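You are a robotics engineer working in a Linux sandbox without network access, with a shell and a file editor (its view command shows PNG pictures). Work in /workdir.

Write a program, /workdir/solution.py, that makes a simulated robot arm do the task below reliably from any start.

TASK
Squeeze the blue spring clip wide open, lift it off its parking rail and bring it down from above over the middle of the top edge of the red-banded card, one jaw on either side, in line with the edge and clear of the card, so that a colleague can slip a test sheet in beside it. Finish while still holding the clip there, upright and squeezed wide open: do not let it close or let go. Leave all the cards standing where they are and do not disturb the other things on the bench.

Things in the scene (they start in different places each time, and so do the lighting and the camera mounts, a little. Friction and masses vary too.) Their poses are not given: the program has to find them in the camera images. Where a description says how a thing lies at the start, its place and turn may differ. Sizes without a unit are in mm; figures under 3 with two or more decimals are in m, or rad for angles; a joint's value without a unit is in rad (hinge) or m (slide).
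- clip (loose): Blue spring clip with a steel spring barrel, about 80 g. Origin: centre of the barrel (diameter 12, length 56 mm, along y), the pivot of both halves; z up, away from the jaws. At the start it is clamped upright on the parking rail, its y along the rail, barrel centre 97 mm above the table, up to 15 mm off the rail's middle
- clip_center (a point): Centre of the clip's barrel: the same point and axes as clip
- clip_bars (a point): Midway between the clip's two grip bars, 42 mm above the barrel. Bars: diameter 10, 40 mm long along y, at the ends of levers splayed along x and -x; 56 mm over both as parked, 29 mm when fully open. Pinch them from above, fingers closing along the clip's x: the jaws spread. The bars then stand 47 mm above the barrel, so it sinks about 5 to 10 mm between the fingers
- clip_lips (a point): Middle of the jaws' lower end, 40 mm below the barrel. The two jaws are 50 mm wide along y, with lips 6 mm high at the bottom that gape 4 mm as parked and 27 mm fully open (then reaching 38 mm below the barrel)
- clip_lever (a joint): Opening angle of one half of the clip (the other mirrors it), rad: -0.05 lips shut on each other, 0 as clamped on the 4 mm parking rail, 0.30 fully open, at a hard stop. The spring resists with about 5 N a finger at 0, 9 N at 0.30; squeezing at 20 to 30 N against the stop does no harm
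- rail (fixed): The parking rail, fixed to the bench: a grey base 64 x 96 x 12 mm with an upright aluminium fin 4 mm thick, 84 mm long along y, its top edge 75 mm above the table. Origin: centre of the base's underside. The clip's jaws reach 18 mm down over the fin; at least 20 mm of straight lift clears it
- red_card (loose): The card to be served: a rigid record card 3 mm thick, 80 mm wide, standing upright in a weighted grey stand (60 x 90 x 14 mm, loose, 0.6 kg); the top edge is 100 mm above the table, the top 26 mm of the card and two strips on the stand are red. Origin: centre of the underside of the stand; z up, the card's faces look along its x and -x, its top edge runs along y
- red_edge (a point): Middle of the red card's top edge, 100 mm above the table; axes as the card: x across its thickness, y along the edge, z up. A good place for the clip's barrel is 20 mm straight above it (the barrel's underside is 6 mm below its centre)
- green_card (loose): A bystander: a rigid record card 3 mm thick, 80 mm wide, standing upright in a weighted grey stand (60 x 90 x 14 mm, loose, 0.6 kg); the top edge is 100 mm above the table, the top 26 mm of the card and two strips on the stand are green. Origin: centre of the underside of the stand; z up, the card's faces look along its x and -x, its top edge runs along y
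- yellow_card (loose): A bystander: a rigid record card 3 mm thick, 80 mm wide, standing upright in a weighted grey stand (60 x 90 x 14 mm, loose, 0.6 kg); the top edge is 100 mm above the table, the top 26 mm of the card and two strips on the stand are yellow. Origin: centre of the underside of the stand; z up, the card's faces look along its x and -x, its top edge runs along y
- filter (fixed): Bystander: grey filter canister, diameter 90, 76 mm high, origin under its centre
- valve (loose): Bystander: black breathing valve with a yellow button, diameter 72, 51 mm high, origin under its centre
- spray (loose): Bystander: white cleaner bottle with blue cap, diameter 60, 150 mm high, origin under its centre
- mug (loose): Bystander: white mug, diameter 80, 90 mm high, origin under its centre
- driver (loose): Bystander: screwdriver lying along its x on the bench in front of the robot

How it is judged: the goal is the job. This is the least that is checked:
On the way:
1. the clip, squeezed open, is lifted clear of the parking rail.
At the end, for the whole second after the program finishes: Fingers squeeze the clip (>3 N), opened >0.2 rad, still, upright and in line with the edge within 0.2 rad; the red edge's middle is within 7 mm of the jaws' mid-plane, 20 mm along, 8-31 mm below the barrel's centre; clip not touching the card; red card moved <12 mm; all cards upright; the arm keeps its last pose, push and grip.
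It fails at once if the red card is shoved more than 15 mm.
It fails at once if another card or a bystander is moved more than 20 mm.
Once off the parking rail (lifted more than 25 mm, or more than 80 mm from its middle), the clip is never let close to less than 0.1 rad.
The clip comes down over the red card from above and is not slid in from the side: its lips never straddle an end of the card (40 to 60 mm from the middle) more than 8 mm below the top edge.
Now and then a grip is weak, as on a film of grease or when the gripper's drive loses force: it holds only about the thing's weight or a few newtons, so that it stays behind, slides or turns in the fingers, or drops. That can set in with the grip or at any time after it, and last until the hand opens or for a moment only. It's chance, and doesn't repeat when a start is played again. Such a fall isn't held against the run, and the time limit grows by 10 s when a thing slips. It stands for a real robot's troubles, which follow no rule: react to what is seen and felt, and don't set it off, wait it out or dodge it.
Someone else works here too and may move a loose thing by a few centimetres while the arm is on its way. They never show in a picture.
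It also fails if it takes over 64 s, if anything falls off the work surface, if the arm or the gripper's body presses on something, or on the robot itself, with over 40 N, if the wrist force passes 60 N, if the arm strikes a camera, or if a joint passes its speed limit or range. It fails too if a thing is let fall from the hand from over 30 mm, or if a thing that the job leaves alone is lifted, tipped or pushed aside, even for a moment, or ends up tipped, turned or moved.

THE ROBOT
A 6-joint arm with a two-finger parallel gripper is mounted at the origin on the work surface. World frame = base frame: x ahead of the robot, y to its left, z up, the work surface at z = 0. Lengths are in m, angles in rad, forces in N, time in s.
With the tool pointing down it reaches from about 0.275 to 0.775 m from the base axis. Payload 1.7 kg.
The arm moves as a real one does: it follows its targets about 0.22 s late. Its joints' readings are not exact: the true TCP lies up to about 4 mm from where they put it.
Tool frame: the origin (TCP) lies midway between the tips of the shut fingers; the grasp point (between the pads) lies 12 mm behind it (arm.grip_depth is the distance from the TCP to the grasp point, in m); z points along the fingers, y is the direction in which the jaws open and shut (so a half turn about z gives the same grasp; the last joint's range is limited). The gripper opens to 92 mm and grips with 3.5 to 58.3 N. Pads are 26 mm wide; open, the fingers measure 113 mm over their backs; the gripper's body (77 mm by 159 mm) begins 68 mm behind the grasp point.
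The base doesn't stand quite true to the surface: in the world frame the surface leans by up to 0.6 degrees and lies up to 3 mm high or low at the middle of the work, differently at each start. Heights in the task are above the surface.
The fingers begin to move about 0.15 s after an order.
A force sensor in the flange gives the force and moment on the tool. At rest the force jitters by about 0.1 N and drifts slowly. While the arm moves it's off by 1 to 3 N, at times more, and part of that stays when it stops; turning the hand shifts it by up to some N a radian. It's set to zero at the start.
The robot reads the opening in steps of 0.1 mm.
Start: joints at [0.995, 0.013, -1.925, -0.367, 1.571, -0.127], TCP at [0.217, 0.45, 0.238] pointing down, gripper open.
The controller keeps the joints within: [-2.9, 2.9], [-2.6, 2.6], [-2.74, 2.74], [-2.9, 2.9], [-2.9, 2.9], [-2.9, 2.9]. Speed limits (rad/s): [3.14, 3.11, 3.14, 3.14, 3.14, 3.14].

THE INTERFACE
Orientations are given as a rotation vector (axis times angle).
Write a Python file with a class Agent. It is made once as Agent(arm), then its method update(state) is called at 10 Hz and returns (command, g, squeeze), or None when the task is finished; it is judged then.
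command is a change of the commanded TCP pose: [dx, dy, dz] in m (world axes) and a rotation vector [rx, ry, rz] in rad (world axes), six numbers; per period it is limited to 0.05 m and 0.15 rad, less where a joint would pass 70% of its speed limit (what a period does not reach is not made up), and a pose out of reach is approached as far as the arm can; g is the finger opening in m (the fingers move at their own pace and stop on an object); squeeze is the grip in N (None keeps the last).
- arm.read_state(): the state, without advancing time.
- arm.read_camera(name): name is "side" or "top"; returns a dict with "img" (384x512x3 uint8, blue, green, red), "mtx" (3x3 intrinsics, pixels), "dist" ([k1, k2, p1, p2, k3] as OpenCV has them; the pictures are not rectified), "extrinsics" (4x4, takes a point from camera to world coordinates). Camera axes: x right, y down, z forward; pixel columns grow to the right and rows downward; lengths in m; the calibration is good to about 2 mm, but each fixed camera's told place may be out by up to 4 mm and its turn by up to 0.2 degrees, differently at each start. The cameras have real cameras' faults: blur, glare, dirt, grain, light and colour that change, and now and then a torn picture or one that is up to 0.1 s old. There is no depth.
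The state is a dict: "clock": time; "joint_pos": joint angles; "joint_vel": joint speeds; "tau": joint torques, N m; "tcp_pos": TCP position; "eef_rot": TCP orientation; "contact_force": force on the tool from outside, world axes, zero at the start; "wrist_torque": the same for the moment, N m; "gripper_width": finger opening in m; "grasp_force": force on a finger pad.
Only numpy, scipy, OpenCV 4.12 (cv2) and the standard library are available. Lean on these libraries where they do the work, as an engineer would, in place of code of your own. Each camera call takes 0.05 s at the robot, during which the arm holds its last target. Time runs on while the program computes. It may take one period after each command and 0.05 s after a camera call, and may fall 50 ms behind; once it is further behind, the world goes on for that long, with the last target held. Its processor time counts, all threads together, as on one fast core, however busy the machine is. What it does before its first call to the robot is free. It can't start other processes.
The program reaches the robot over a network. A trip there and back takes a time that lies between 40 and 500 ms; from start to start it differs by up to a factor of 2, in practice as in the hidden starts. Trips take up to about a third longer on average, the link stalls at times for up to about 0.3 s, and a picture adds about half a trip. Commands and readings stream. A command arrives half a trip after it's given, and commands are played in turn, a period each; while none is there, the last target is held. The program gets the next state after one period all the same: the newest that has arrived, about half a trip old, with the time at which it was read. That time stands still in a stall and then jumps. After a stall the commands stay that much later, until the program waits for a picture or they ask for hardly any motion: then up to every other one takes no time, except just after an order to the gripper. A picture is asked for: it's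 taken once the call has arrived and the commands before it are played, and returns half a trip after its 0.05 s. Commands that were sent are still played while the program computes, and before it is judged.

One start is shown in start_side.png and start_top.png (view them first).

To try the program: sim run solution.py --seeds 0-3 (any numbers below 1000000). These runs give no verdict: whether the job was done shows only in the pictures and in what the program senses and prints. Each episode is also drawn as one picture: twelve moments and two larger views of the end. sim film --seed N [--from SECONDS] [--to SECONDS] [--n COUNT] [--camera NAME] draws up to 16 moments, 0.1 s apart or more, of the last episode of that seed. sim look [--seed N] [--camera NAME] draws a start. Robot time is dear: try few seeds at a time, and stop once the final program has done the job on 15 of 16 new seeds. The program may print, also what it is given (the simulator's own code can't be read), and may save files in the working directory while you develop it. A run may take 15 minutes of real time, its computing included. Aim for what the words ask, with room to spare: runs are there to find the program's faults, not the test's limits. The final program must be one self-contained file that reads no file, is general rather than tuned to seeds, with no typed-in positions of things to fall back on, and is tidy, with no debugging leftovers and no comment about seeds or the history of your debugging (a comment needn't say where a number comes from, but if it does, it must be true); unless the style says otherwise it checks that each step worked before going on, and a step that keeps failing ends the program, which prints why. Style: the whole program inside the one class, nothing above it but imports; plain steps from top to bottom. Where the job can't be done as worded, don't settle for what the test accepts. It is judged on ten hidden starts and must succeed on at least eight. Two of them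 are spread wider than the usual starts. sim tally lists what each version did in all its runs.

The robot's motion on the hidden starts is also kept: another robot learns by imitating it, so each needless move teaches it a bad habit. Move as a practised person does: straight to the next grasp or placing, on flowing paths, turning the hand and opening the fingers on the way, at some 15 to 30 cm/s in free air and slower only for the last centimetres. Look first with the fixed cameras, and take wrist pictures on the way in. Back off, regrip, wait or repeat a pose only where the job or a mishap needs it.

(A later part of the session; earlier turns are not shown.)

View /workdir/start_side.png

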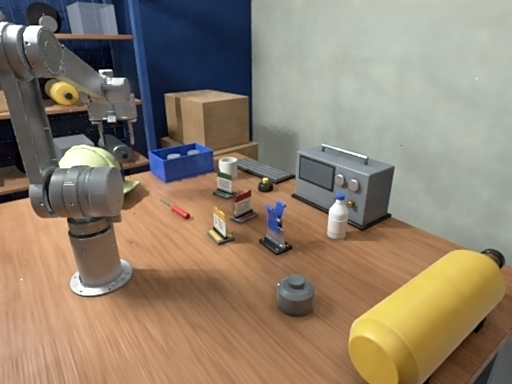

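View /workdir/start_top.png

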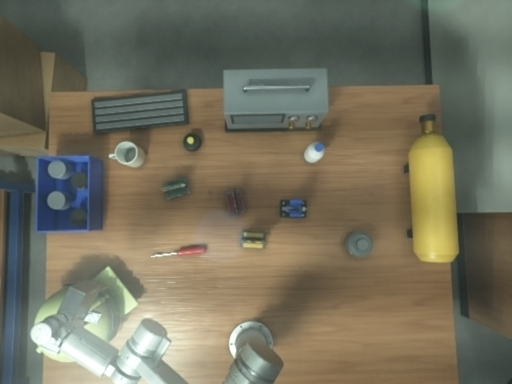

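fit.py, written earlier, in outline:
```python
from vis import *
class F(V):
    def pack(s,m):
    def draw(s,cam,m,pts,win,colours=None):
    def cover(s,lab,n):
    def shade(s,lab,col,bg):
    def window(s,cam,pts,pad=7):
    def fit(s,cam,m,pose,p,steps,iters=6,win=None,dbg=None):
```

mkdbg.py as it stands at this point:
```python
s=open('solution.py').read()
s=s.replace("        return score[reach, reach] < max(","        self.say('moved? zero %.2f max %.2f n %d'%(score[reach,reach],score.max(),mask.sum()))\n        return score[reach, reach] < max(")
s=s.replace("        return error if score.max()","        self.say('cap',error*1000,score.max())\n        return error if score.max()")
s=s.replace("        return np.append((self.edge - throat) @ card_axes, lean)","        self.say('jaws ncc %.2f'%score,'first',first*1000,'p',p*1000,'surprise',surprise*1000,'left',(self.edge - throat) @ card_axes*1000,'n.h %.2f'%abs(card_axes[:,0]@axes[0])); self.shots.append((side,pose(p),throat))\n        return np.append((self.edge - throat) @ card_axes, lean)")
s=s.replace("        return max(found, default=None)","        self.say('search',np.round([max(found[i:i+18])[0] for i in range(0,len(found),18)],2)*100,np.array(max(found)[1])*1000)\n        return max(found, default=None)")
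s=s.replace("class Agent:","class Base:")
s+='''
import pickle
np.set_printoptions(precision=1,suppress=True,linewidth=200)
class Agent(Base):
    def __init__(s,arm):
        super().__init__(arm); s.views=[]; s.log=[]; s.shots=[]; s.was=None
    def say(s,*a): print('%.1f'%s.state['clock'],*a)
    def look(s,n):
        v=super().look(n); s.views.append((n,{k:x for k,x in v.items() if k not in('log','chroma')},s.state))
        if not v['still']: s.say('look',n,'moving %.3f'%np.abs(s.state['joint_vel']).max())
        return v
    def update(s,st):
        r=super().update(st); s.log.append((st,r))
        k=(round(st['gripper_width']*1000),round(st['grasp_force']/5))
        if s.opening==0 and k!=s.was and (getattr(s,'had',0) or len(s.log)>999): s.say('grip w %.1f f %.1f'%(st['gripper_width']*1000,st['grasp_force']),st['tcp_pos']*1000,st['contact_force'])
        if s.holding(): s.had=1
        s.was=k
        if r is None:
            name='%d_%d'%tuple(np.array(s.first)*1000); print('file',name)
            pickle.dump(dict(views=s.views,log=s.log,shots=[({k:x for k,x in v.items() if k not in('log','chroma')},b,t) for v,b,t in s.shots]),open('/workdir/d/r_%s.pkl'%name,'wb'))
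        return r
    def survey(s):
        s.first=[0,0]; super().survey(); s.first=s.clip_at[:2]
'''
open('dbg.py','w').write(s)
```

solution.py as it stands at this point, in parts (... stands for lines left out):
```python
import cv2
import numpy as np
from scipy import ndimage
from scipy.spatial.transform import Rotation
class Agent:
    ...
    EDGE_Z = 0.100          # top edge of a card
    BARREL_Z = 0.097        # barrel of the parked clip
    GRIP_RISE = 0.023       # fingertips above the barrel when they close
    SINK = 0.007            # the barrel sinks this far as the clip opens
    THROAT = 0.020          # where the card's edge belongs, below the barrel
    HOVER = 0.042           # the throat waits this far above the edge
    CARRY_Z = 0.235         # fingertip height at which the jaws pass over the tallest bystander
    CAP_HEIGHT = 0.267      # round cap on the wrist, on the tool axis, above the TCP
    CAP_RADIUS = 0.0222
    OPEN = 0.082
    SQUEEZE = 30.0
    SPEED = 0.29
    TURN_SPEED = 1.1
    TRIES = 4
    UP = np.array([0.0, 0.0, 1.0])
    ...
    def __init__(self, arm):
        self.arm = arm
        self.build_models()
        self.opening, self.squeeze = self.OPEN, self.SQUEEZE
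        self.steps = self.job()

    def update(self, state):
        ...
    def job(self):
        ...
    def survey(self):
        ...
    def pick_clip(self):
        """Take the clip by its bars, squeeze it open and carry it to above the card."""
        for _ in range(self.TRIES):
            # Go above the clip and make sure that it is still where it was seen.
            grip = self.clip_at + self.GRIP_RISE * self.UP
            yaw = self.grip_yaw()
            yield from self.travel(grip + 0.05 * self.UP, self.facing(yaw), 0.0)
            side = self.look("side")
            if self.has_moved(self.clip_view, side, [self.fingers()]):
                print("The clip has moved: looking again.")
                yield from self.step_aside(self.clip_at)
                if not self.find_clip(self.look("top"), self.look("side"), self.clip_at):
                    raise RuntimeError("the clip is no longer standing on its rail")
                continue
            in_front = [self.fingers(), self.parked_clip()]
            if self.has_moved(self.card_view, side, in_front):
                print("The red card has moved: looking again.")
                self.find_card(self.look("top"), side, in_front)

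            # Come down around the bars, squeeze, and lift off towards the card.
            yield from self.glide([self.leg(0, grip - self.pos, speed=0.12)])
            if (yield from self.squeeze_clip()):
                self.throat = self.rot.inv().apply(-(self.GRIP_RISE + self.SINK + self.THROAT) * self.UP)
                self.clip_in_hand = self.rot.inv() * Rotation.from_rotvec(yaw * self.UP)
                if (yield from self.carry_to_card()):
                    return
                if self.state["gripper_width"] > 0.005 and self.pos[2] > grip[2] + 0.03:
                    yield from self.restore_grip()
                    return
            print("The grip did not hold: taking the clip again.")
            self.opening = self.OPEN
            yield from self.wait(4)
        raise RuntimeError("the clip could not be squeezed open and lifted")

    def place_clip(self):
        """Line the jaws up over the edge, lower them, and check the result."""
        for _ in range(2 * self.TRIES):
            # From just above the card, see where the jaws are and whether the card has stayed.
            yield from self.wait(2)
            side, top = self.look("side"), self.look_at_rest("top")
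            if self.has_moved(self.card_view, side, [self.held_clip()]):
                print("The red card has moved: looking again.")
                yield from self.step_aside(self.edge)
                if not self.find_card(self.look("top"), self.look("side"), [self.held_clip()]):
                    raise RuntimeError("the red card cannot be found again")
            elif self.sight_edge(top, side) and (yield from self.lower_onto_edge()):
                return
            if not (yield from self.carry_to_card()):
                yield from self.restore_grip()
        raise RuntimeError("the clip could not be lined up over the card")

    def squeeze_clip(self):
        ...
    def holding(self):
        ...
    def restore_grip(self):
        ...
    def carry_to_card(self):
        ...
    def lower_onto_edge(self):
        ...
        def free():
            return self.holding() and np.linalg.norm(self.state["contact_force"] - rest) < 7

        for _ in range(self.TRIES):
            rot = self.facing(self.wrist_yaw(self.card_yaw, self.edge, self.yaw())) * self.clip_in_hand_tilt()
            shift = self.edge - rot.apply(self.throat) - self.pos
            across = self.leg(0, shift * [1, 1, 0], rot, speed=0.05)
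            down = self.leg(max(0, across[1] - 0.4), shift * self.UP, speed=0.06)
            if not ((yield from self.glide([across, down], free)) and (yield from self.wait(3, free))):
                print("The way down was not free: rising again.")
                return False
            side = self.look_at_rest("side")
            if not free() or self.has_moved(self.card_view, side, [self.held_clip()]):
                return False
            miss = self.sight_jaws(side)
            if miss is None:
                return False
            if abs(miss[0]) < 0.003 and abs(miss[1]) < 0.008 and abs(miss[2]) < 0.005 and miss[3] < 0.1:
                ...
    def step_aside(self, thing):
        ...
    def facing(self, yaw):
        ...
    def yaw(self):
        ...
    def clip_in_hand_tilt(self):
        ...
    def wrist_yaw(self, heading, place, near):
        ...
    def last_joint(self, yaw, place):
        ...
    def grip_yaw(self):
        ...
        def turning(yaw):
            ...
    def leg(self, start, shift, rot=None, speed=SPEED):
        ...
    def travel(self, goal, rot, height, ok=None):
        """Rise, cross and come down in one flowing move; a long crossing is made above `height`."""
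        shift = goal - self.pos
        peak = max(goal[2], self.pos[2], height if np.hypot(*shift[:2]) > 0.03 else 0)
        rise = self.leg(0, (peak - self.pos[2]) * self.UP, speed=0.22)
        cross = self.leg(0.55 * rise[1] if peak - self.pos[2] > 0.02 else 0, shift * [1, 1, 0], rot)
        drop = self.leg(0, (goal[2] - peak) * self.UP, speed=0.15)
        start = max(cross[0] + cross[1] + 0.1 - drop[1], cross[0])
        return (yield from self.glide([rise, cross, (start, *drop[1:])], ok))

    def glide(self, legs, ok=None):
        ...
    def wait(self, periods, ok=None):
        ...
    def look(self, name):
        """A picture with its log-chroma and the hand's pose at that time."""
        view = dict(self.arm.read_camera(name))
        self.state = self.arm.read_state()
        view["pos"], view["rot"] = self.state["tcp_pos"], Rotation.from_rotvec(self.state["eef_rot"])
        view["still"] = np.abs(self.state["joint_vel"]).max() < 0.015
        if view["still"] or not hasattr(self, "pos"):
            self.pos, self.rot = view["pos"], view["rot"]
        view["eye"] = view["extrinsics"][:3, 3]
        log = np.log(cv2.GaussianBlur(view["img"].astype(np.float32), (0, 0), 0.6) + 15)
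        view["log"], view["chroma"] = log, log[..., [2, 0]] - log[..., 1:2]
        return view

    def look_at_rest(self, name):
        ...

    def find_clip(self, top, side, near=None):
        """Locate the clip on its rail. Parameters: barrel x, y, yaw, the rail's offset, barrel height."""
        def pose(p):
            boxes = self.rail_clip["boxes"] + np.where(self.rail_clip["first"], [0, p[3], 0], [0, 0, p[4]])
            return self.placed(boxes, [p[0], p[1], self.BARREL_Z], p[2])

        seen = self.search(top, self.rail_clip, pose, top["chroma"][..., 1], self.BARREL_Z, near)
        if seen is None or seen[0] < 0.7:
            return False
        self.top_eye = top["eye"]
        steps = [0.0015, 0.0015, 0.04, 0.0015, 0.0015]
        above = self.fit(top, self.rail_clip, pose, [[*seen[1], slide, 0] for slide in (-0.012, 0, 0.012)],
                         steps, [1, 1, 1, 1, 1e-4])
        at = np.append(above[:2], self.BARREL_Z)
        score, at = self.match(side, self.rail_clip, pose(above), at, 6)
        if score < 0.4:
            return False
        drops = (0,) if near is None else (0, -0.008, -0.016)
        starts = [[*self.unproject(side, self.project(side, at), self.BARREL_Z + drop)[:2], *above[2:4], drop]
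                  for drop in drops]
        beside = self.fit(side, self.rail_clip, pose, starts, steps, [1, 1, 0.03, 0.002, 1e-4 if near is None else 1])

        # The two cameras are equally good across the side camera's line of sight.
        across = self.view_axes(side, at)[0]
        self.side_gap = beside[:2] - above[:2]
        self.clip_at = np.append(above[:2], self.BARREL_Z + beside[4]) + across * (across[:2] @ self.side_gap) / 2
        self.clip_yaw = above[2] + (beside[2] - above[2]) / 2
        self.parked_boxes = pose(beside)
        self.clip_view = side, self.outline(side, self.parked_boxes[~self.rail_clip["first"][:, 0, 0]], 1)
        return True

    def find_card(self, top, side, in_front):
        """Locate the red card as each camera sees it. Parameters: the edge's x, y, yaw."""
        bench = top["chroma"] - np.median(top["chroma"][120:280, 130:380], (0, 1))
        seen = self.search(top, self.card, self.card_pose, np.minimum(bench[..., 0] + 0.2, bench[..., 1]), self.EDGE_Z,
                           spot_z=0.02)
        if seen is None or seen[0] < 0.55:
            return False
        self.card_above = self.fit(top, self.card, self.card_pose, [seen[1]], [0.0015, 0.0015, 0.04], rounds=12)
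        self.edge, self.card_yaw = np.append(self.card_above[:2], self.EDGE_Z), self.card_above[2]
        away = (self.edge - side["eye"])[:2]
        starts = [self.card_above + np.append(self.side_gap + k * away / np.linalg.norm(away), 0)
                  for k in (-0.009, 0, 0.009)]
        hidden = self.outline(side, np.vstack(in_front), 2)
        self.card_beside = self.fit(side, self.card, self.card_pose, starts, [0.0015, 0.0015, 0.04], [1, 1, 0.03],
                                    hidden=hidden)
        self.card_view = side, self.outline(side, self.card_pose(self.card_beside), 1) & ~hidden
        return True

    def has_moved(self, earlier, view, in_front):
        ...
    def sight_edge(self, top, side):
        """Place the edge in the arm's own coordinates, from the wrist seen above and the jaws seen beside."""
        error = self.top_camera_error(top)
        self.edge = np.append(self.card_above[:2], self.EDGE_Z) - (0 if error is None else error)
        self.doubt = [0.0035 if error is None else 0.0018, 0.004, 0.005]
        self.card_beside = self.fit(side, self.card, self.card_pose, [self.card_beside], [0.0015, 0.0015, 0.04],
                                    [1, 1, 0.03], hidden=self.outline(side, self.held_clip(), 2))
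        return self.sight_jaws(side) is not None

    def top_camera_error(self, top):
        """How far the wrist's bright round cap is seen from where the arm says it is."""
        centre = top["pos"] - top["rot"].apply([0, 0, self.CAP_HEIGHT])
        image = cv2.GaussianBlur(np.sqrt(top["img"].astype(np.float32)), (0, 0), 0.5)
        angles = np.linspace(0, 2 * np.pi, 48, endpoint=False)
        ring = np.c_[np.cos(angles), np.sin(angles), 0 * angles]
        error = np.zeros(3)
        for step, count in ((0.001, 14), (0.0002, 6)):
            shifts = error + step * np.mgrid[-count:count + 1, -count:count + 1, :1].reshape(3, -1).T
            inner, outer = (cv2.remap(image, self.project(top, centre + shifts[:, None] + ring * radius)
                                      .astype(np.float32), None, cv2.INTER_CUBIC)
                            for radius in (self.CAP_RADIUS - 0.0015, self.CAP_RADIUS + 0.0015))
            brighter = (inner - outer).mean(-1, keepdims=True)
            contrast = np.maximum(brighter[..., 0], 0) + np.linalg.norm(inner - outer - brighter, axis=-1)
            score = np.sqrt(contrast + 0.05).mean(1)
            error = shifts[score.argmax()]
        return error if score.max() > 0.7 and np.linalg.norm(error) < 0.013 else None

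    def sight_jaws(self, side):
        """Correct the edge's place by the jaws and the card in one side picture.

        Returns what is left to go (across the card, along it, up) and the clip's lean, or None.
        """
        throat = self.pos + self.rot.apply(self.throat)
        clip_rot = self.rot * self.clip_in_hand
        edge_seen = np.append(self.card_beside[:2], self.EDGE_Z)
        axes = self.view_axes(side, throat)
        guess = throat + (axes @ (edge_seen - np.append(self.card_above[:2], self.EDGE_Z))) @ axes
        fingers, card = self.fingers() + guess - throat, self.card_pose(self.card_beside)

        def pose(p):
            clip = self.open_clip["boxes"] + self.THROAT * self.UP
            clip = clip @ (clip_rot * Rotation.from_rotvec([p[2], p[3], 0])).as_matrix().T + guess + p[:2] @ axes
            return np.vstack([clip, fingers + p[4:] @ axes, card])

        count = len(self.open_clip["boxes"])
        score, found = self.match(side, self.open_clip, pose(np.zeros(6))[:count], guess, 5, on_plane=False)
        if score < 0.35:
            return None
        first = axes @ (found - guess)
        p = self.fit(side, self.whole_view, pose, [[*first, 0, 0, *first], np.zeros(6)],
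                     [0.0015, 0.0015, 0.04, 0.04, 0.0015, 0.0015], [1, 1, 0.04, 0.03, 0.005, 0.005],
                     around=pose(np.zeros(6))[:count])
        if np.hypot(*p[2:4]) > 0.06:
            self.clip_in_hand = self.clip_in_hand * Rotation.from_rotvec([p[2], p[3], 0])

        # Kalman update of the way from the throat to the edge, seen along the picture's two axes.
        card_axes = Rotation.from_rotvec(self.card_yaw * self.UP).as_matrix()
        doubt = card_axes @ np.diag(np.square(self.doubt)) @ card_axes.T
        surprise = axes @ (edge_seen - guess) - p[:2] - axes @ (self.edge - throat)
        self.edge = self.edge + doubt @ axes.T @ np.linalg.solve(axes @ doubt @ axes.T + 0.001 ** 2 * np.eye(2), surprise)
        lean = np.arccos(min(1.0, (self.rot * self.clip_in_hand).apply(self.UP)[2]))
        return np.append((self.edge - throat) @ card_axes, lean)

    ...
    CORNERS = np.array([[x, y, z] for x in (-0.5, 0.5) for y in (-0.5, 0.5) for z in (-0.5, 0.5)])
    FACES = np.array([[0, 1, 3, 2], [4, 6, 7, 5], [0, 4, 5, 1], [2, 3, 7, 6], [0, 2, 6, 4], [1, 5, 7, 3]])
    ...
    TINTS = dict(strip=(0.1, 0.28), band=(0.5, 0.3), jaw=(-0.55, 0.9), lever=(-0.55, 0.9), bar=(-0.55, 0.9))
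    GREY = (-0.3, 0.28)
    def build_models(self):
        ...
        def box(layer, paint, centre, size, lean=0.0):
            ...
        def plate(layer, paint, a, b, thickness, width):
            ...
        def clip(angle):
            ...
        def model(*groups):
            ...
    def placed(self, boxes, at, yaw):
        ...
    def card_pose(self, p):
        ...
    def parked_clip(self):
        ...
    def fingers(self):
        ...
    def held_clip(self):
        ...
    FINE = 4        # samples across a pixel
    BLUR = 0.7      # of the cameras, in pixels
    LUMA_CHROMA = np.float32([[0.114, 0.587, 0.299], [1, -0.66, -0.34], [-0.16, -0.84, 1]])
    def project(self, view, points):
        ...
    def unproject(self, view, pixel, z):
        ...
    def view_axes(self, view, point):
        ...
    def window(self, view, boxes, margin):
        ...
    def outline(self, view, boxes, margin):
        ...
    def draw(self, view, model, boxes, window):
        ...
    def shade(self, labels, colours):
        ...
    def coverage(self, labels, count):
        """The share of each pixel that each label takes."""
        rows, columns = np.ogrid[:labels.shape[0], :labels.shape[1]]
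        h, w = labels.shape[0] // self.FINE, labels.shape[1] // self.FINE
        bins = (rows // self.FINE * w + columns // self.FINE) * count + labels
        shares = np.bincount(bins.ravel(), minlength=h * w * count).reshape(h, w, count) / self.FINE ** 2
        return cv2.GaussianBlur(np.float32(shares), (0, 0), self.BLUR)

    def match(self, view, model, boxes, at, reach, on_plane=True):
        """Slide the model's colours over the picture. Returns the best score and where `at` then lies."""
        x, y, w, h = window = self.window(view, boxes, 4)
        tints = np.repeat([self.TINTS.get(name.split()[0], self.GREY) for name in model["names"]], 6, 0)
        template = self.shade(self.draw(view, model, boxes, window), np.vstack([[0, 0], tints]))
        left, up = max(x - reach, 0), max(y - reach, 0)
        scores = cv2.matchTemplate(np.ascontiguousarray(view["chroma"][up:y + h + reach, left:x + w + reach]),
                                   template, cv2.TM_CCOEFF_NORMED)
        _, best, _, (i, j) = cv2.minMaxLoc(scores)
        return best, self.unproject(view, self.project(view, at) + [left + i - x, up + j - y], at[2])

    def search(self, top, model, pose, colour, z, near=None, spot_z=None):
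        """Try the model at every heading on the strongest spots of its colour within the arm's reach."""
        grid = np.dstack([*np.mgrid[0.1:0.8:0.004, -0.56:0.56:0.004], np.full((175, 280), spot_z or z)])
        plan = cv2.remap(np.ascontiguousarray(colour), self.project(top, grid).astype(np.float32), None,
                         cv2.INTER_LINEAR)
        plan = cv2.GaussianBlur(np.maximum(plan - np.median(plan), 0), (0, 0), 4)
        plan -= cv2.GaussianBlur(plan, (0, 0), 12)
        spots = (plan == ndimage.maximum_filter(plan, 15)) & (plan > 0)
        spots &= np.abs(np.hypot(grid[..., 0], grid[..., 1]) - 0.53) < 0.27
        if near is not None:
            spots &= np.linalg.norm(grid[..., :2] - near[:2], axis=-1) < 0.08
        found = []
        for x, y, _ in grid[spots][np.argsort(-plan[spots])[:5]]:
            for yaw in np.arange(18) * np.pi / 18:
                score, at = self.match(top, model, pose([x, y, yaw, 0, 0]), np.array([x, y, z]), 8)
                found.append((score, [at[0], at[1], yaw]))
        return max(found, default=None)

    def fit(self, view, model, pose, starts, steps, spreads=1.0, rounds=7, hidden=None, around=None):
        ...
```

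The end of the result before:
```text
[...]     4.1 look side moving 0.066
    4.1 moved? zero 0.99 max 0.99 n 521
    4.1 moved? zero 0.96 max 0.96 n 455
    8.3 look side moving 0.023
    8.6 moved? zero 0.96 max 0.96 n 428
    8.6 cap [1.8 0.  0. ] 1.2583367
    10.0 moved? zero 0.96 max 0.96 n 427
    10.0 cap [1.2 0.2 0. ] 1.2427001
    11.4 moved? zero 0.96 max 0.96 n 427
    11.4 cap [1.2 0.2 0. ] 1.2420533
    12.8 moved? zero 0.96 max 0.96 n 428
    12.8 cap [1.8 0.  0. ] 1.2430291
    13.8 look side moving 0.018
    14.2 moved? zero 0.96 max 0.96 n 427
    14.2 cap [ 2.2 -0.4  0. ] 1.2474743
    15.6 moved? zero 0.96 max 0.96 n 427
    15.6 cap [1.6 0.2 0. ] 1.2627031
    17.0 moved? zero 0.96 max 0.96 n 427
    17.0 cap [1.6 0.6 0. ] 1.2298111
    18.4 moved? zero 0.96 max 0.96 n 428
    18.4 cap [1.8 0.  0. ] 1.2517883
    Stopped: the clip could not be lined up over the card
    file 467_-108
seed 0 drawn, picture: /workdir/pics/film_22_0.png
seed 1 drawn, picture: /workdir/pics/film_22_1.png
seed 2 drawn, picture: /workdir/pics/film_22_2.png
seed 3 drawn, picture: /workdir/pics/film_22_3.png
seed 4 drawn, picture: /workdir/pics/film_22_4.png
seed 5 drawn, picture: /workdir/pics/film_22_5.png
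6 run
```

```bash
cd /workdir; cat > shots.py <<'E'
import pickle,glob,sys,cv2,numpy as np,solution,os
from fit import tile
a=solution.Agent(None); ims=[]
fs=sys.argv[2:] or sorted(glob.glob('d/r_*.pkl'),key=os.path.getmtime)[-int(sys.argv[1]):]
for f in fs:
    d=pickle.load(open(f,'rb')); print(f)
    sh=d['shots'] or [([v for n,v,s in d['views'] if n=='side'][-1],None,d['views'][-1][2]['tcp_pos']-[0,0,.05])]
    for v,b,t in(sh[0],sh[-1]):
        x0,y0=a.project(v,t).astype(int)-[20,28]
        im=v['img'][y0:y0+60,x0:x0+40]; im=np.uint8(np.clip(im*(110/im.mean()),0,255))
        im=cv2.resize(im,None,fx=6,fy=6,interpolation=cv2.INTER_LANCZOS4); o=im.copy()
        if b is not None:
          for c in a.project(v,b)[[1,5,4,8,9,10,16]]: cv2.polylines(o,[cv2.convexHull(((c-[x0,y0]+.5)*6).astype(np.int32))],True,(0,255,0),1)
        ims+=[im,o]
cv2.imwrite('pics/z.png',tile(ims,8,1))
E
python shots.py 6; python - <<'E'
import pickle,numpy as np
np.set_printoptions(precision=1,suppress=True,linewidth=200)
d=pickle.load(open('/workdir/d/r_490_-94.pkl','rb')); p=d['log'][0][0]['tcp_pos'].copy()
for s,r in d['log']:
    if r is None: break
    p+=r[0][:3]; print('%.2f'%s['clock'],p*1000,s['tcp_pos']*1000,'%.3f %.1f'%(np.abs(s['joint_vel']).max(),s['gripper_width']*1000),s['contact_force'])
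for n,v,s in d['views']: print(n,s['clock'],s['tcp_pos']*1000)
E
```

View /workdir/pics/z.png

```text
d/r_516_-278.pkl
d/r_537_-354.pkl
d/r_479_-145.pkl
d/r_490_-94.pkl
d/r_487_-300.pkl
d/r_467_-108.pkl
0.00 [217.2 449.5 238. ] [216.8 450.3 238. ] 0.001 91.9 [0. 0. 0.]
1.29 [220.4 443.  238. ] [216.9 450.4 238.2] 0.001 91.9 [0.  0.5 0.2]
1.39 [228.1 427.8 238. ] [216.9 450.4 238.2] 0.001 91.9 [ 0.1 -0.   0. ]
1.49 [239.6 404.9 238. ] [216.9 450.4 238.2] 0.001 91.9 [0.  0.4 0. ]
1.59 [252.6 379.  238. ] [216.9 450.4 238.2] 0.002 91.9 [-0.1  0.4  0.2]
1.70 [265.6 353.1 238. ] [217.5 449.8 239.4] 0.145 83.3 [-0.5  0.5 -0.2]
1.79 [278.7 327.2 238. ] [220.4 444.6 239.6] 0.322 82.2 [-1.5  2.2  0.4]
1.89 [291.7 301.3 238. ] [226.7 432.5 239.2] 0.561 82.0 [-0.4  0.9  1. ]
2.00 [304.7 275.4 238. ] [237.2 413.2 239.7] 0.781 82.0 [ 0.3  1.5 -0.4]
2.09 [317.8 249.5 238. ] [247.8 392.9 240. ] 0.857 82.0 [ 1.5  1.1 -0.6]
2.19 [330.8 223.6 238. ] [259.5 370.2 240.3] 0.923 82.0 [ 2.3  3.1 -1. ]
2.30 [343.8 197.7 238. ] [272.7 344.5 240.4] 1.007 82.0 [2.1 1.9 0.3]
2.40 [356.9 171.8 238. ] [285.5 319.7 240.3] 1.061 82.0 [1.4 0.5 1.5]
2.50 [369.9 145.8 238. ] [298.4 294.2 240.4] 1.101 82.0 [ 1.8  2.5 -0.1]
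2.60 [382.9 119.9 238. ] [311.5 268.6 240.4] 1.126 82.0 [0.5 2.8 0.5]
2.69 [395.9  94.  238. ] [323.5 245.  240.4] 1.143 82.0 [1.5 1.4 1.1]
2.79 [409.   68.1 238. ] [336.5 219.2 240.4] 1.150 82.0 [1.2 2.4 1.6]
2.90 [422.   42.2 238. ] [350.7 191.2 240.4] 1.149 82.0 [ 0.7  3.1 -0.1]
2.99 [435.   16.3 236.1] [362.4 167.5 240.5] 1.142 82.0 [ 0.8  2.2 -0.4]
3.09 [448.1  -9.6 229.8] [373.8 141.3 240. ] 1.127 82.0 [ 1.3  3.  -2.3]
3.20 [461.1 -35.5 218.4] [387.3 113.4 239.8] 1.103 82.0 [ 3.6  3.1 -1.5]
3.29 [473.8 -60.7 203.8] [399.4  89.8 240.1] 1.078 82.0 [ 2.7  4.2 -1.1]
3.39 [483.6 -80.3 189.2] [412.4  64.1 240.1] 1.048 82.0 [ 2.6  2.4 -0.2]
3.50 [489.1 -91.1 177.9] [426.7  36.2 238.9] 1.012 82.0 [ 1.4  4.1 -0.6]
3.59 [490.6 -94.3 171.6] [439.   12.5 235.4] 0.979 82.0 [ 2.1  3.8 -1.8]
3.69 [490.6 -94.3 169.8] [452.2 -13.3 227.7] 0.932 82.0 [ 1.1  3.3 -1. ]
3.79 [490.6 -94.3 169.8] [464.7 -38.2 216.4] 0.822 82.0 [3.6 4.4 0.5]
3.89 [490.6 -94.3 169.3] [475.  -59.8 203.1] 0.634 82.0 [1.7 3.8 0.1]
4.43 [490.6 -94.3 165.9] [490.5 -93.1 172. ] 0.028 82.0 [ 1.9  4.6 -0.2]
4.53 [490.6 -94.3 158. ] [490.7 -93.5 171.3] 0.017 82.0 [ 2.2  4.6 -0.3]
4.62 [490.6 -94.3 146.8] [490.7 -93.7 170.9] 0.012 82.0 [ 2.1  4.5 -0. ]
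4.73 [490.6 -94.3 135. ] [490.8 -93.9 170.6] 0.014 82.0 [2.1 4.7 0. ]
4.83 [490.6 -94.3 125.8] [491.5 -94.2 170.3] 0.072 82.0 [2.2 4.9 0.6]
4.93 [490.6 -94.3 120.9] [492.7 -94.7 168.6] 0.176 82.0 [1.9 4.5 0.6]
5.03 [490.6 -94.3 119.8] [492.4 -94.6 162.4] 0.268 82.0 [2.4 4.4 0.7]
5.12 [490.6 -94.3 119.8] [491.6 -94.3 152.3] 0.342 82.0 [3.  4.3 0.9]
5.23 [490.6 -94.3 119.8] [491.2 -94.2 140.9] 0.335 82.0 [ 2.7  6.2 -0.3]
5.33 [490.6 -94.3 119.8] [490.9 -94.1 131.8] 0.261 82.0 [ 1.7  4.5 -0.1]
5.42 [490.6 -94.3 119.8] [490.6 -94.  126.1] 0.170 82.0 [ 2.2  4.2 -0.6]
5.53 [490.6 -94.3 119.8] [490.7 -94.  122.9] 0.091 82.0 [2.7 4.6 0.4]
5.63 [490.6 -94.3 119.8] [490.9 -94.1 121.7] 0.042 65.6 [2.2 4.9 0.3]
5.73 [490.6 -94.3 119.8] [490.9 -94.1 121.2] 0.014 40.1 [ 1.9  4.9 -0.4]
5.83 [490.6 -94.3 120.4] [490.8 -94.1 120.7] 0.009 27.6 [ 2.2  4.3 -0.4]
5.92 [490.6 -94.3 125.9] [490.8 -94.1 120.5] 0.006 27.6 [ 1.9  4.6 -0.6]
6.03 [490.6 -94.3 138.8] [490.8 -94.1 120.5] 0.002 27.6 [ 1.8  4.4 -0.6]
6.12 [490.6 -94.3 158.3] [490.8 -94.1 120.4] 0.001 27.6 [ 1.9  4.6 -0.4]
6.23 [490.6 -94.3 180.3] [490.8 -94.1 120.4] 0.001 27.6 [ 2.   4.6 -0.6]
6.33 [490.6 -94.2 202.1] [490.6 -94.  120.2] 0.072 27.6 [ 2.   4.5 -0.6]
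6.43 [491.1 -92.5 220. ] [488.2 -93.2 121.4] 0.287 27.6 [ 2.8  5.6 -1.8]
6.53 [492.6 -87.2 230.8] [488.7 -93.4 130.9] 0.440 27.6 [ 2.9  4.2 -1.5]
6.63 [495.  -78.3 234.6] [489.7 -93.7 148. ] 0.616 27.6 [ 3.   4.4 -1.2]
6.72 [498.1 -67.1 234.8] [490.3 -93.9 165.4] 0.688 27.6 [ 2.3  3.1 -0.7]
6.83 [501.2 -55.8 234.8] [491.1 -94.1 185.7] 0.671 27.6 [ 1.7  5.  -2.5]
6.93 [504.3 -44.5 234.8] [491.8 -94.2 205.9] 0.533 27.6 [ 0.9  4.4 -0.5]
7.03 [507.4 -33.2 234.8] [492.8 -91.1 219.7] 0.654 27.6 [ 2.4  3.8 -0.9]
7.12 [510.5 -21.9 234.8] [494.3 -85.  227.1] 0.925 27.6 [1.5 4.5 0.6]
7.22 [513.5 -10.6 234.8] [496.4 -76.  230.8] 1.118 27.6 [ 1.9  2.1 -2.2]
7.33 [516.6   0.6 234.8] [499.2 -64.8 233.4] 1.228 27.6 [ 1.4  2.1 -0.4]
7.42 [519.7  11.9 234.8] [502.  -54.9 235.7] 1.271 27.6 [ 1.4  1.9 -0.6]
7.53 [522.8  23.2 234.8] [505.1 -43.9 236.6] 1.295 27.6 [ 0.4  0.7 -1.2]
7.63 [525.9  34.5 234.8] [508.4 -31.7 236.6] 1.304 27.6 [ 0.8  0.6 -0.7]
7.72 [529.   45.8 234.8] [511.3 -21.4 236.5] 1.307 27.6 [ 1.3  0.  -0.1]
7.83 [532.1  57.1 234.8] [514.5 -10.2 236.7] 1.308 27.6 [-1.1  1.9  1. ]
7.92 [535.1  68.1 232.3] [517.6   1.1 236.7] 1.307 27.6 [-0.7 -1.1  0.2]
8.03 [537.4  76.5 222.3] [520.8  12.3 236.7] 1.305 27.6 [-1.4  1.2 -0.2]
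8.12 [538.7  81.1 207.4] [523.9  23.6 236.7] 1.302 27.6 [-0.2 -0.6 -0.9]
8.22 [539.   82.3 195.7] [527.1  34.9 236.7] 1.299 27.6 [-2.2 -0.2 -1.2]
8.33 [539.   82.3 191.8] [530.5  47.1 236.4] 1.262 27.6 [-2.9 -1.3 -0.4]
8.43 [539.   82.3 191.8] [532.7  56.8 233.7] 1.136 27.6 [-3.  -1.2 -0.3]
8.53 [539.   82.3 191.8] [536.5  66.6 227.6] 0.850 27.6 [-4.5 -0.6 -0.5]
8.62 [538.9  82.  191.6] [538.9  72.  220. ] 0.587 27.6 [-3.4  0.4 -1.4]
9.77 [537.8  80.2 190.1] [539.2  82.5 192.3] 0.001 27.6 [-3.9 -0.7 -0.1]
9.88 [536.7  78.3 186.6] [539.2  82.5 192.3] 0.001 27.6 [-4.1 -0.6 -0.2]
9.97 [536.5  78.  181.3] [539.2  82.5 192.3] 0.001 27.6 [-4.2 -0.6 -0.4]
10.07 [536.5  78.  175.3] [539.1  82.5 192.2] 0.007 27.6 [-4.  -0.8 -0.2]
10.17 [536.5  78.  169.3] [538.9  82.5 191.8] 0.030 27.6 [-3.9 -0.7  0.4]
10.27 [536.5  78.  163.3] [538.   82.5 190.3] 0.067 27.6 [-3.5 -1.2 -0.2]
10.37 [536.5  78.  157.3] [537.3  82.  188.1] 0.117 27.6 [-3.7 -0.9 -0. ]
10.47 [536.5  78.  151.5] [536.9  80.6 184.1] 0.155 27.6 [-3.6 -0.5 -0.3]
10.57 [536.5  78.  147.2] [536.7  79.5 178.1] 0.171 27.6 [-3.9 -0.7 -1.2]
10.68 [536.5  78.  145. ] [536.6  78.8 172.3] 0.184 27.6 [-4.5 -1.2 -0.6]
10.76 [536.5  78.  144.4] [536.7  78.6 167.7] 0.188 27.6 [-4.4 -0.5 -1.2]
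10.88 [536.5  78.  144.4] [536.7  78.4 161. ] 0.188 27.6 [-3.9 -0.6 -0.3]
10.97 [536.5  78.  144.4] [536.6  78.3 155.8] 0.168 27.6 [-4.  -0.3  0.3]
11.07 [536.5  78.  144.4] [536.5  78.2 151.1] 0.127 27.6 [-4.4 -0.5 -0.4]
11.18 [536.8  78.1 144.8] [536.5  78.2 147.7] 0.076 27.6 [-4.1 -1.  -0.3]
11.83 [538.2  78.3 146.9] [536.7  78.2 145. ] 0.001 27.6 [-3.9 -1.2 -0.7]
11.93 [539.6  78.6 149.1] [536.7  78.2 145. ] 0.001 27.6 [-3.8 -1.3 -0.7]
12.03 [539.9  78.6 149.5] [536.7  78.2 144.9] 0.001 27.6 [-3.7 -1.4 -0.7]
12.13 [539.9  78.6 149.5] [536.7  78.2 144.9] 0.001 27.6 [-4.  -1.4 -0.8]
12.23 [539.9  78.6 149.5] [536.7  78.2 144.9] 0.001 27.6 [-4.  -1.3 -0.8]
12.33 [539.9  78.6 149.5] [536.9  78.2 145.4] 0.080 27.6 [-3.7 -1.7 -0.8]
top 0.3083 [216.8 450.3 238. ]
side 0.7167 [216.9 450.4 238.2]
side 4.3167 [489.8 -92.1 173. ]
side 9.05 [539.5  81.4 194.5]
top 9.475 [539.2  82.5 192.5]
side 11.5917 [536.7  78.2 145.2]
side 12.8667 [539.8  78.3 149.2]
```

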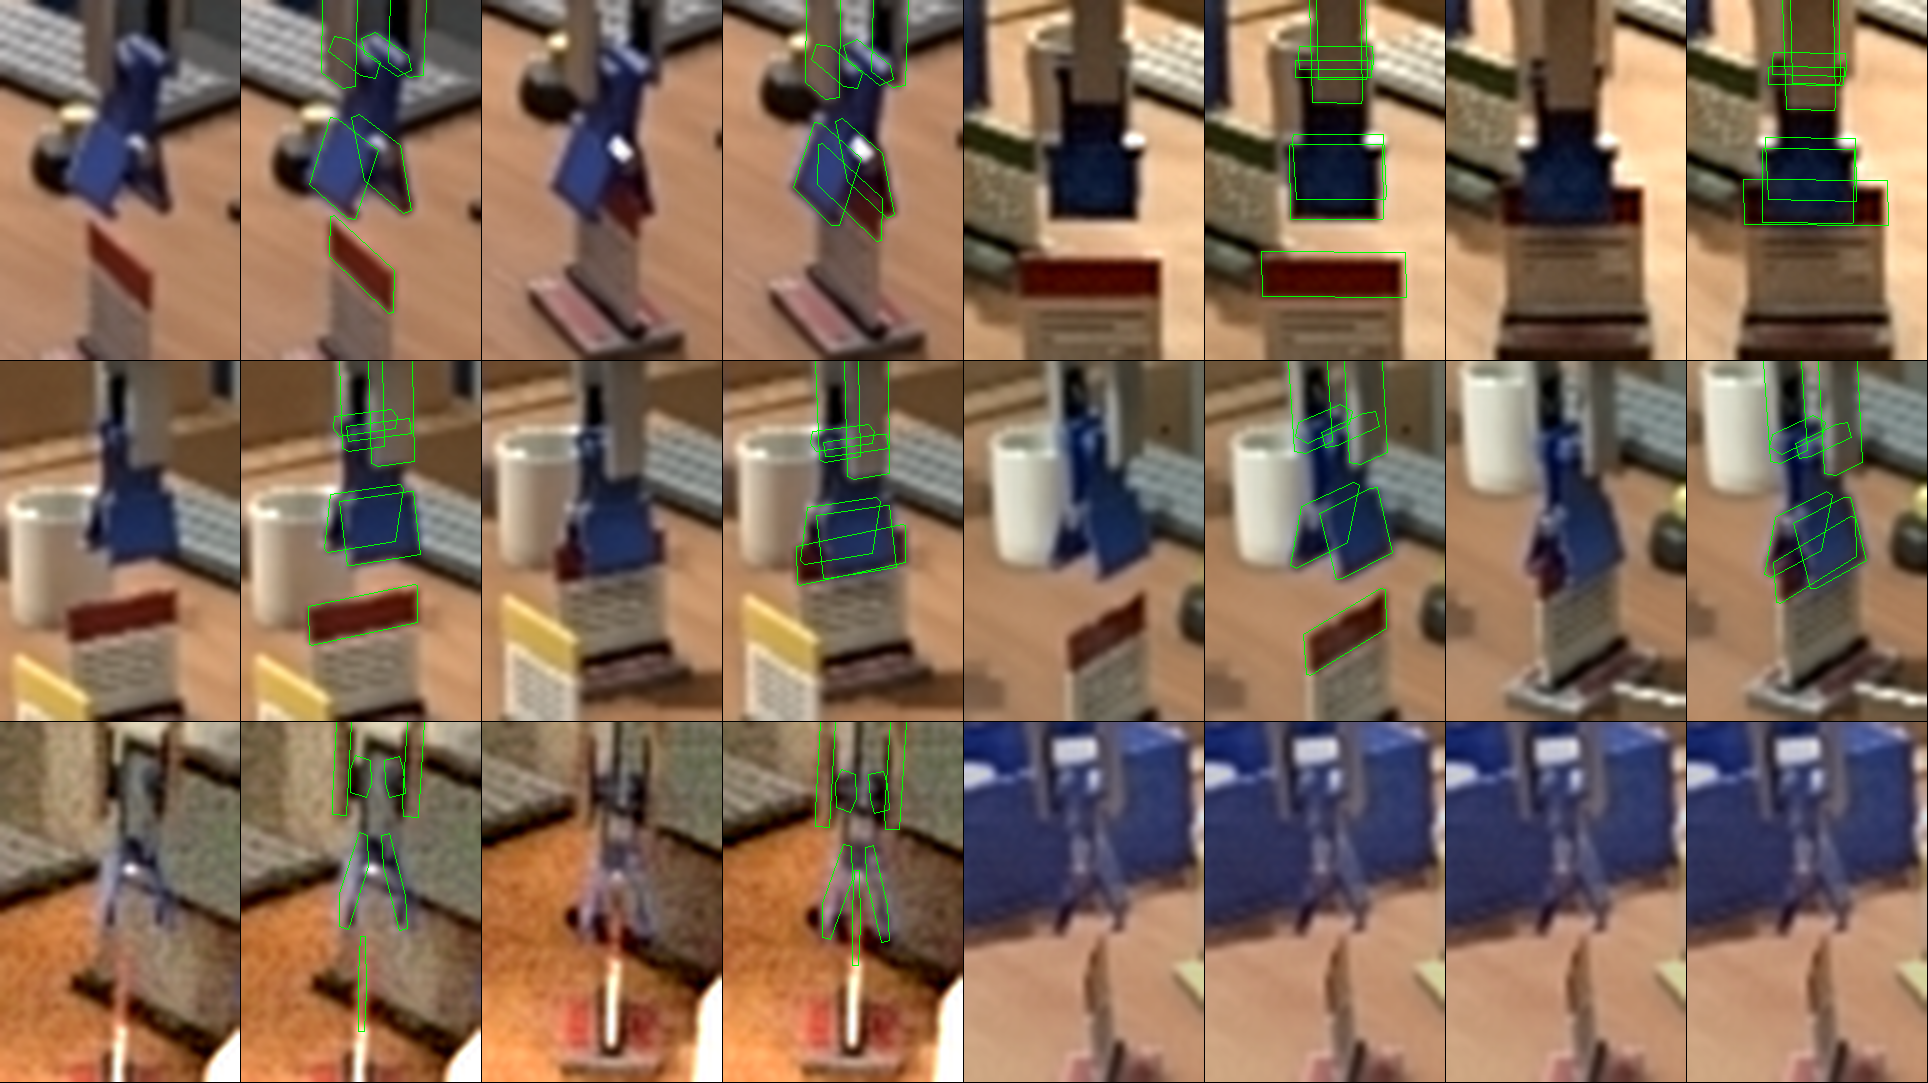

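```bash
cd /workdir; cat > ed1.py <<'E'
s=open('solution.py').read()
def rep(a,b):
    global s
    assert s.count(a)==1,(s.count(a),a); s=s.replace(a,b)
rep('''            grip = self.clip_at + self.GRIP_RISE * self.UP
            yaw = self.grip_yaw()
            yield from self.travel(grip + 0.05 * self.UP, self.facing(yaw), 0.0)
            side = self.look("side")
''','''            yaw = self.grip_yaw()
            yield from self.travel(self.clip_at + (self.GRIP_RISE + 0.05) * self.UP, self.facing(yaw), 0.0)
            yield from self.wait(1)
            side, top = self.look("side"), self.look_at_rest("top")
''')
rep('self.find_card(self.look("top"), side, in_front)','self.find_card(top, side, in_front)')
rep('''            yield from self.glide([self.leg(0, grip - self.pos, speed=0.12)])
''','''            self.measure_camera_error(top)
            grip = self.clip_at - self.camera_error + self.GRIP_RISE * self.UP
            yield from self.glide([self.leg(0, (grip - self.pos) * [1, 1, 0], speed=0.05),
                                   self.leg(0, (grip - self.pos) * self.UP, speed=0.11)])
            yield from self.wait(1)
            self.edge = np.append(self.card_above[:2], self.EDGE_Z) - self.camera_error
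''')
rep('''            yield from self.wait(2)
            side, top = self.look("side"), self.look_at_rest("top")
''','''            yield from self.wait(3)
            top, side = self.look_at_rest("top"), self.look_at_rest("side")
''')
rep('''            elif self.sight_edge(top, side) and (yield from self.lower_onto_edge()):
                return
''','''            elif self.holding():
                self.sight_edge(top, side)
                if (yield from self.lower_onto_edge()):
                    return
''')
rep('''            if miss is None:
                return False
''','')
rep("cross[0] + cross[1] + 0.1 - drop[1]","cross[0] + cross[1] + 0.2 - drop[1]")
rep('''        self.opening, self.squeeze = self.OPEN, self.SQUEEZE
''','''        self.opening, self.squeeze = self.OPEN, self.SQUEEZE
        self.camera_error = np.zeros(3)
''')
rep('.max() < 0.015','.max() < 0.02')
rep('''        seen = self.search(top, self.rail_clip, pose, top["chroma"][..., 1], self.BARREL_Z, near)
        if seen is None or seen[0] < 0.7:
            return False
''','''        def side_match(p):
            return self.match(side, self.rail_clip, pose([*p, 0, 0]), np.append(p[:2], self.BARREL_Z), 6)

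        found = self.search(top, self.rail_clip, pose, top["chroma"][..., 1], self.BARREL_Z, near)
        found = [(score + 0.5 * side_match(p)[0], p) for score, p in found if score > 0.7]
        if not found:
            return False
        seen = max(found)
''')
rep('''        # The two cameras are equally good across the side camera's line of sight.
        across = self.view_axes(side, at)[0]
''','')
rep(''' + across * (across[:2] @ self.side_gap) / 2''','')
rep('''        seen = self.search(top, self.card, self.card_pose, np.minimum(bench[..., 0] + 0.2, bench[..., 1]), self.EDGE_Z,
                           spot_z=0.02)
        if seen is None or seen[0] < 0.55:
''','''        redness = np.minimum(bench[..., 0] + 0.2, bench[..., 1])
        seen = max(self.search(top, self.card, self.card_pose, redness, self.EDGE_Z, spot_z=0.02), default=(0, None))
        if seen[0] < 0.58:
''')
rep('''        self.edge, self.card_yaw = np.append(self.card_above[:2], self.EDGE_Z), self.card_above[2]
''','''        self.edge = np.append(self.card_above[:2], self.EDGE_Z) - self.camera_error
        self.card_yaw = self.card_above[2]
''')
rep('''        error = self.top_camera_error(top)
        self.edge = np.append(self.card_above[:2], self.EDGE_Z) - (0 if error is None else error)
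        self.doubt = [0.0035 if error is None else 0.0018, 0.004, 0.005]
''','''        self.measure_camera_error(top)
        self.edge = np.append(self.card_above[:2], self.EDGE_Z) - self.camera_error
''')
rep("        return self.sight_jaws(side) is not None\n","        self.sight_jaws(side)\n")
rep("def top_camera_error(","def measure_camera_error(")
rep('''        return error if score.max() > 0.7 and np.linalg.norm(error) < 0.013 else None
''','''        if score.max() > 0.7 and np.linalg.norm(error) < 0.013:
            self.camera_error = error
''')
rep(" and the clip's lean, or None."," and the clip's lean.")
rep("guess = throat + (axes @ (edge_seen - np.append(self.card_above[:2], self.EDGE_Z))) @ axes","guess = throat + (axes @ (edge_seen - self.edge)) @ axes")
rep('''        if score < 0.35:
            return None
        first = axes @ (found - guess)
        p = self.fit(side, self.whole_view, pose, [[*first, 0, 0, *first], np.zeros(6)],
                     [0.0015, 0.0015, 0.04, 0.04, 0.0015, 0.0015], [1, 1, 0.04, 0.03, 0.005, 0.005],
''','''        stands_out = score > 0.4
        first = axes @ (found - guess) if stands_out else np.zeros(2)
        p = self.fit(side, self.whole_view, pose, [np.zeros(6), [*first, 0, 0, 0, 0]],
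                     [0.0015, 0.0015, 0.04, 0.04, 0.0015, 0.0015], [1, 1, 0.04, 0.025, 0.005, 0.005],
''')
rep(", 5, on_plane=False)",", 6)"); rep(", reach, on_plane=True)",", reach)")
rep('''        doubt = card_axes @ np.diag(np.square(self.doubt)) @ card_axes.T
        surprise = axes @ (edge_seen - guess) - p[:2] - axes @ (self.edge - throat)
        self.edge = self.edge + doubt @ axes.T @ np.linalg.solve(axes @ doubt @ axes.T + 0.001 ** 2 * np.eye(2), surprise)
''','''        doubt = card_axes @ np.diag(np.square([0.002, 0.003, 0.006])) @ card_axes.T
        noise = (0.001 if stands_out else 0.002) ** 2 * np.eye(2)
        self.edge = self.edge - doubt @ axes.T @ np.linalg.solve(axes @ doubt @ axes.T + noise, p[:2])
''')
rep('''            for yaw in np.arange(18) * np.pi / 18:
                score, at = self.match(top, model, pose([x, y, yaw, 0, 0]), np.array([x, y, z]), 8)
                found.append((score, [at[0], at[1], yaw]))
        return max(found, default=None)
''','''            trials = []
            for yaw in np.arange(18) * np.pi / 18:
                score, at = self.match(top, model, pose([x, y, yaw, 0, 0]), np.array([x, y, z]), 8)
                trials.append((score, [at[0], at[1], yaw]))
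            found.append(max(trials))
        return found
''')
open('solution.py','w').write(s)
s=open('mkdbg.py').read()
rep('''s.replace("        return error if score.max()","        self.say('cap',error*1000,score.max())\\n        return error if score.max()")''','''s.replace("        if score.max() > 0.7","        self.say('cap',error*1000,'%.2f'%score.max())\\n        if score.max() > 0.7")''')
rep("'surprise',surprise*1000,","")
i=s.index('s=s.replace("        return max(found'); j=s.index('\n',i)
s=s[:i]+'''s=s.replace("        return found\\n","        self.say('search',np.array([f[0] for f in found])*100)\\n        return found\\n").replace("        seen = max(found)\\n","        seen = max(found); self.say('clip',np.array([f[0] for f in found])*100)\\n")'''+s[j:]
open('mkdbg.py','w').write(s)
E
python ed1.py && python mkdbg.py && sim run dbg.py --seeds 4-11 | grep -v drawn
```

```text
seed 4: ran (13.4 s, 0.78 s of it while the program computed)
  peaks (forces smoothed over 0.04 s; joint_speed as a share of its limit): {'wrist_N': 1.78, 'joint_speed': 0.26}
  printed:
    0.5 search [93.8 36.4 83.7 33.3 76.2]
    0.5 clip [130.   97.7  92. ]
    0.5 search [80.7 30.7 18.2 14.8  6. ]
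    5.0 look side moving 0.033
    5.3 moved? zero 0.82 max 0.82 n 603
    5.3 moved? zero 0.81 max 0.81 n 208
    5.3 cap [-5.4 -1.2  0. ] 1.58
    9.9 moved? zero 0.94 max 0.94 n 288
    9.9 cap [-4. -2.  0.] 1.20
    9.9 jaws ncc 0.53 first [3.3 3.7] p [-0.6  5.6 11.2 16.8  2.3  1.1] left [  1.1   0.9 -47.2] n.h 1.00
    11.9 moved? zero 0.94 max 0.94 n 240
    11.9 jaws ncc 0.56 first [ 0.2 -3.6] p [-0.3 -2.1 12.1 12.5  2.8 -4.1] left [-0.2 -0.2  2.1] n.h 1.00
    Done: the open clip is held over the red card's edge.
    file 487_-299
seed 5: ran (13.31 s, 0.88 s of it while the program computed)
  peaks (forces smoothed over 0.04 s; joint_speed as a share of its limit): {'wrist_N': 1.67, 'joint_speed': 0.32}
  printed:
    0.6 search [94.9 82.9 42.9 78.8 60.1]
    0.6 clip [131.9 102.2  92.2]
    0.6 search [84.1 28.6 32.1 -3.4  1.4]
    4.4 look side moving 0.030
    4.8 moved? zero 0.99 max 0.99 n 523
    4.8 moved? zero 0.96 max 0.96 n 455
    4.8 cap [-1.  -0.4  0. ] 1.39
    9.7 moved? zero 0.96 max 0.96 n 428
    9.7 cap [1.4 0.2 0. ] 1.26
    9.7 jaws ncc 0.16 first [0. 0.] p [ 1.5  1.2 -3.6 -4.1  0.6 -1.6] left [  2.3   2.3 -42.8] n.h 0.99
    11.8 moved? zero 0.96 max 0.96 n 353
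    11.8 jaws ncc 0.14 first [0. 0.] p [ 0.9 -1.7  9.9 -2.8  0.6  3.2] left [0.5 0.  1.5] n.h 0.98
    Done: the open clip is held over the red card's edge.
    file 467_-107
seed 6: ran (13.21 s, 0.9 s of it while the program computed)
  peaks (forces smoothed over 0.04 s; joint_speed as a share of its limit): {'wrist_N': 1.62, 'joint_speed': 0.42}
  printed:
    0.5 search [91.5 31.9 84.2 41.3 77.4]
    0.5 clip [136.5 101.9 103.9]
    0.5 search [79.5 31.9 13.8  4.6 40.3]
    4.5 look side moving 0.056
    4.8 moved? zero 0.79 max 0.79 n 582
    4.8 moved? zero 0.94 max 0.94 n 540
    4.8 cap [-1.6 -1.4  0. ] 1.57
    9.1 look top moving 0.020
    9.7 moved? zero 0.94 max 0.94 n 509
    9.7 cap [-1.2 -2.6  0. ] 1.52
    9.7 jaws ncc 0.73 first [ 3.8 10.9] p [ 2.   4.3 40.8 -4.9  1.8  2.8] left [  2.5   0.7 -45.6] n.h 0.96
    11.7 moved? zero 0.91 max 0.91 n 385
    11.7 jaws ncc 0.59 first [0.1 3.7] p [ 1.9 -1.3 -2.9  7.6 -0.1 -1.8] left [1.5 0.8 1.3] n.h 0.96
    Done: the open clip is held over the red card's edge.
    file 424_-175
seed 7: ran (13.74 s, 0.88 s of it while the program computed)
  peaks (forces smoothed over 0.04 s; joint_speed as a share of its limit): {'wrist_N': 1.62, 'joint_speed': 0.46}
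  printed:
    0.8 search [92.7 42.  83.9 77.7 45.6]
    0.8 clip [131.8  94.7  89. ]
    0.8 search [77.3 29.7 21.5 25.6 14.7]
    4.7 look side moving 0.037
    5.2 moved? zero 0.99 max 0.99 n 462
    5.2 moved? zero 1.00 max 1.00 n 607
    5.2 cap [-1.6 -3.4  0. ] 1.28
    7.0 grip w 27.5 f 30.0 [533.  -94.8 119.8] [ 0.1  0.1 -0.1]
    10.0 moved? zero 0.98 max 0.98 n 568
    10.0 cap [-0.4 -3.4  0. ] 1.41
    10.0 jaws ncc 0.85 first [0.2 3.6] p [  2.2   2.  -16.8   9.    2.9   0.1] left [  1.8   2.6 -43.6] n.h 0.90
    12.2 moved? zero 0.97 max 0.97 n 417
    12.2 jaws ncc 0.82 first [-0.2 -3.6] p [  0.3  -1.  -38.4   2.6   0.4  -0.9] left [0.3 0.1 1. ] n.h 0.90
    Done: the open clip is held over the red card's edge.
    file 531_-98
seed 8: ran (13.52 s, 0.89 s of it while the program computed)
  peaks (forces smoothed over 0.04 s; joint_speed as a share of its limit): {'wrist_N': 1.77, 'joint_speed': 0.36}
  printed:
    0.7 search [94.2 45.5 81.9 33.5 73.2]
    0.7 clip [139.5  98.   96.4]
    0.7 search [77.7 34.  39.5 25.4  7.9]
    4.7 look side moving 0.068
    5.1 moved? zero 0.88 max 0.88 n 654
    5.1 moved? zero 0.96 max 0.96 n 787
    5.1 cap [ 0.2 -3.6  0. ] 1.48
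    9.8 moved? zero 0.99 max 0.99 n 762
    9.8 cap [ 1.8 -3.4  0. ] 1.35
    9.8 jaws ncc 0.76 first [3.6 3.2] p [ -0.1   2.4 -17.    7.6  -0.9   1.9] left [ -1.6  -0.1 -44.2] n.h 0.77
    11.9 moved? zero 1.00 max 1.00 n 560
    11.9 jaws ncc 0.76 first [ 0. -0.] p [ -1.3  -2.2  50.  -11.3  -0.3   0.8] left [ 0.6 -1.2  2.4] n.h 0.77
    Done: the open clip is held over the red card's edge.
    file 440_-155
seed 9: ran (14.77 s, 1.01 s of it while the program computed)
  peaks (forces smoothed over 0.04 s; joint_speed as a share of its limit): {'wrist_N': 1.98, 'joint_speed': 0.3}
  printed:
    0.6 search [91.6 75.5 35.7 40.  78.9]
    0.6 clip [129.2  91.4  93.1]
    0.6 search [74.4 39.  16.  29.8  7.9]
    5.0 look side moving 0.027
    5.3 moved? zero 0.98 max 0.98 n 562
    5.3 moved? zero 0.99 max 0.99 n 632
    5.3 cap [ 3.4 -0.4  0. ] 1.18
    11.1 moved? zero 0.97 max 0.97 n 605
    11.1 cap [8.  1.4 0. ] 1.25
    11.1 jaws ncc 0.32 first [0. 0.] p [-0.8  0.9 18.5  7.2  1.8  3.6] left [ -4.7  -0.7 -42.5] n.h 0.74
    13.2 moved? zero 0.95 max 0.95 n 437
    13.2 jaws ncc 0.31 first [0. 0.] p [-0.4 -0.1 15.4  0.8  1.9  0.9] left [ 0.1 -0.2  0. ] n.h 0.74
    Done: the open clip is held over the red card's edge.
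    file 622_-172
seed 10: ran (13.99 s, 0.87 s of it while the program computed)
  peaks (forces smoothed over 0.04 s; joint_speed as a share of its limit): {'wrist_N': 1.74, 'joint_speed': 0.26}
  printed:
    0.6 search [93.5 35.1 84.1 43.8 75.4]
    0.6 clip [138.4  94.   93.9]
    0.6 search [85.7 29.6 16.8 17.   3.7]
    4.9 look side moving 0.030
    5.3 moved? zero 0.97 max 0.97 n 620
    5.3 moved? zero 0.86 max 0.86 n 856
    5.3 cap [-1.4 -2.6  0. ] 1.54
    10.4 moved? zero 0.91 max 0.91 n 816
    10.4 cap [ 1.2 -2.8  0. ] 1.45
    10.4 jaws ncc 0.66 first [ 3.2 -3.6] p [ 3.1  0.4 -4.5 -9.1  2.2 -0.4] left [ -2.6   4.5 -42.5] n.h 0.42
    12.4 moved? zero 0.79 max 0.80 n 549
    12.4 jaws ncc 0.74 first [-0.2 -3.5] p [-0.5 -1.1 12.4  2.2 -0.3 -1.4] left [ 0.2 -0.4  1.2] n.h 0.43
    Done: the open clip is held over the red card's edge.
    file 512_-284
seed 11: ran (14.57 s, 0.87 s of it while the program computed)
  peaks (forces smoothed over 0.04 s; joint_speed as a share of its limit): {'wrist_N': 1.92, 'joint_speed': 0.23}
  printed:
    0.8 search [89.3 44.5 80.7 60.6 74. ]
    0.8 clip [123.3  97.   97.6]
    0.8 search [80.5 41.3 49.3 47.9 23. ]
    4.9 look side moving 0.037
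    5.4 moved? zero 0.84 max 0.84 n 463
    5.4 moved? zero 0.98 max 0.98 n 552
    5.4 cap [-5.4 -2.4  0. ] 1.25
    7.2 grip w 27.5 f 30.0 [ 555.9 -157.5  119.5] [-0.5  0.1 -0.4]
    8.4 grip w 27.6 f 30.0 [ 549.6 -136.4  225.5] [-0.3 -2.8 -0.5]
    9.3 grip w 27.5 f 30.0 [458.1  93.6 235.9] [ 0.4 -0.8 -0.8]
    10.8 moved? zero 0.99 max 0.99 n 525
    10.8 cap [-3.2 -2.6  0. ] 1.26
    10.8 jaws ncc 0.29 first [0. 0.] p [-1.3  3.  10.8 -0.   0.7  3.7] left [  1.6   0.7 -44.3] n.h 0.93
    13.0 moved? zero 0.99 max 0.99 n 403
    13.0 jaws ncc 0.46 first [-0.3 -3.7] p [ 0.6 -1.8 21.2 11.5  1.3  1.1] left [ 0.4 -0.6  1.6] n.h 0.93
    Done: the open clip is held over the red card's edge.
    file 550_-159
8 run
```

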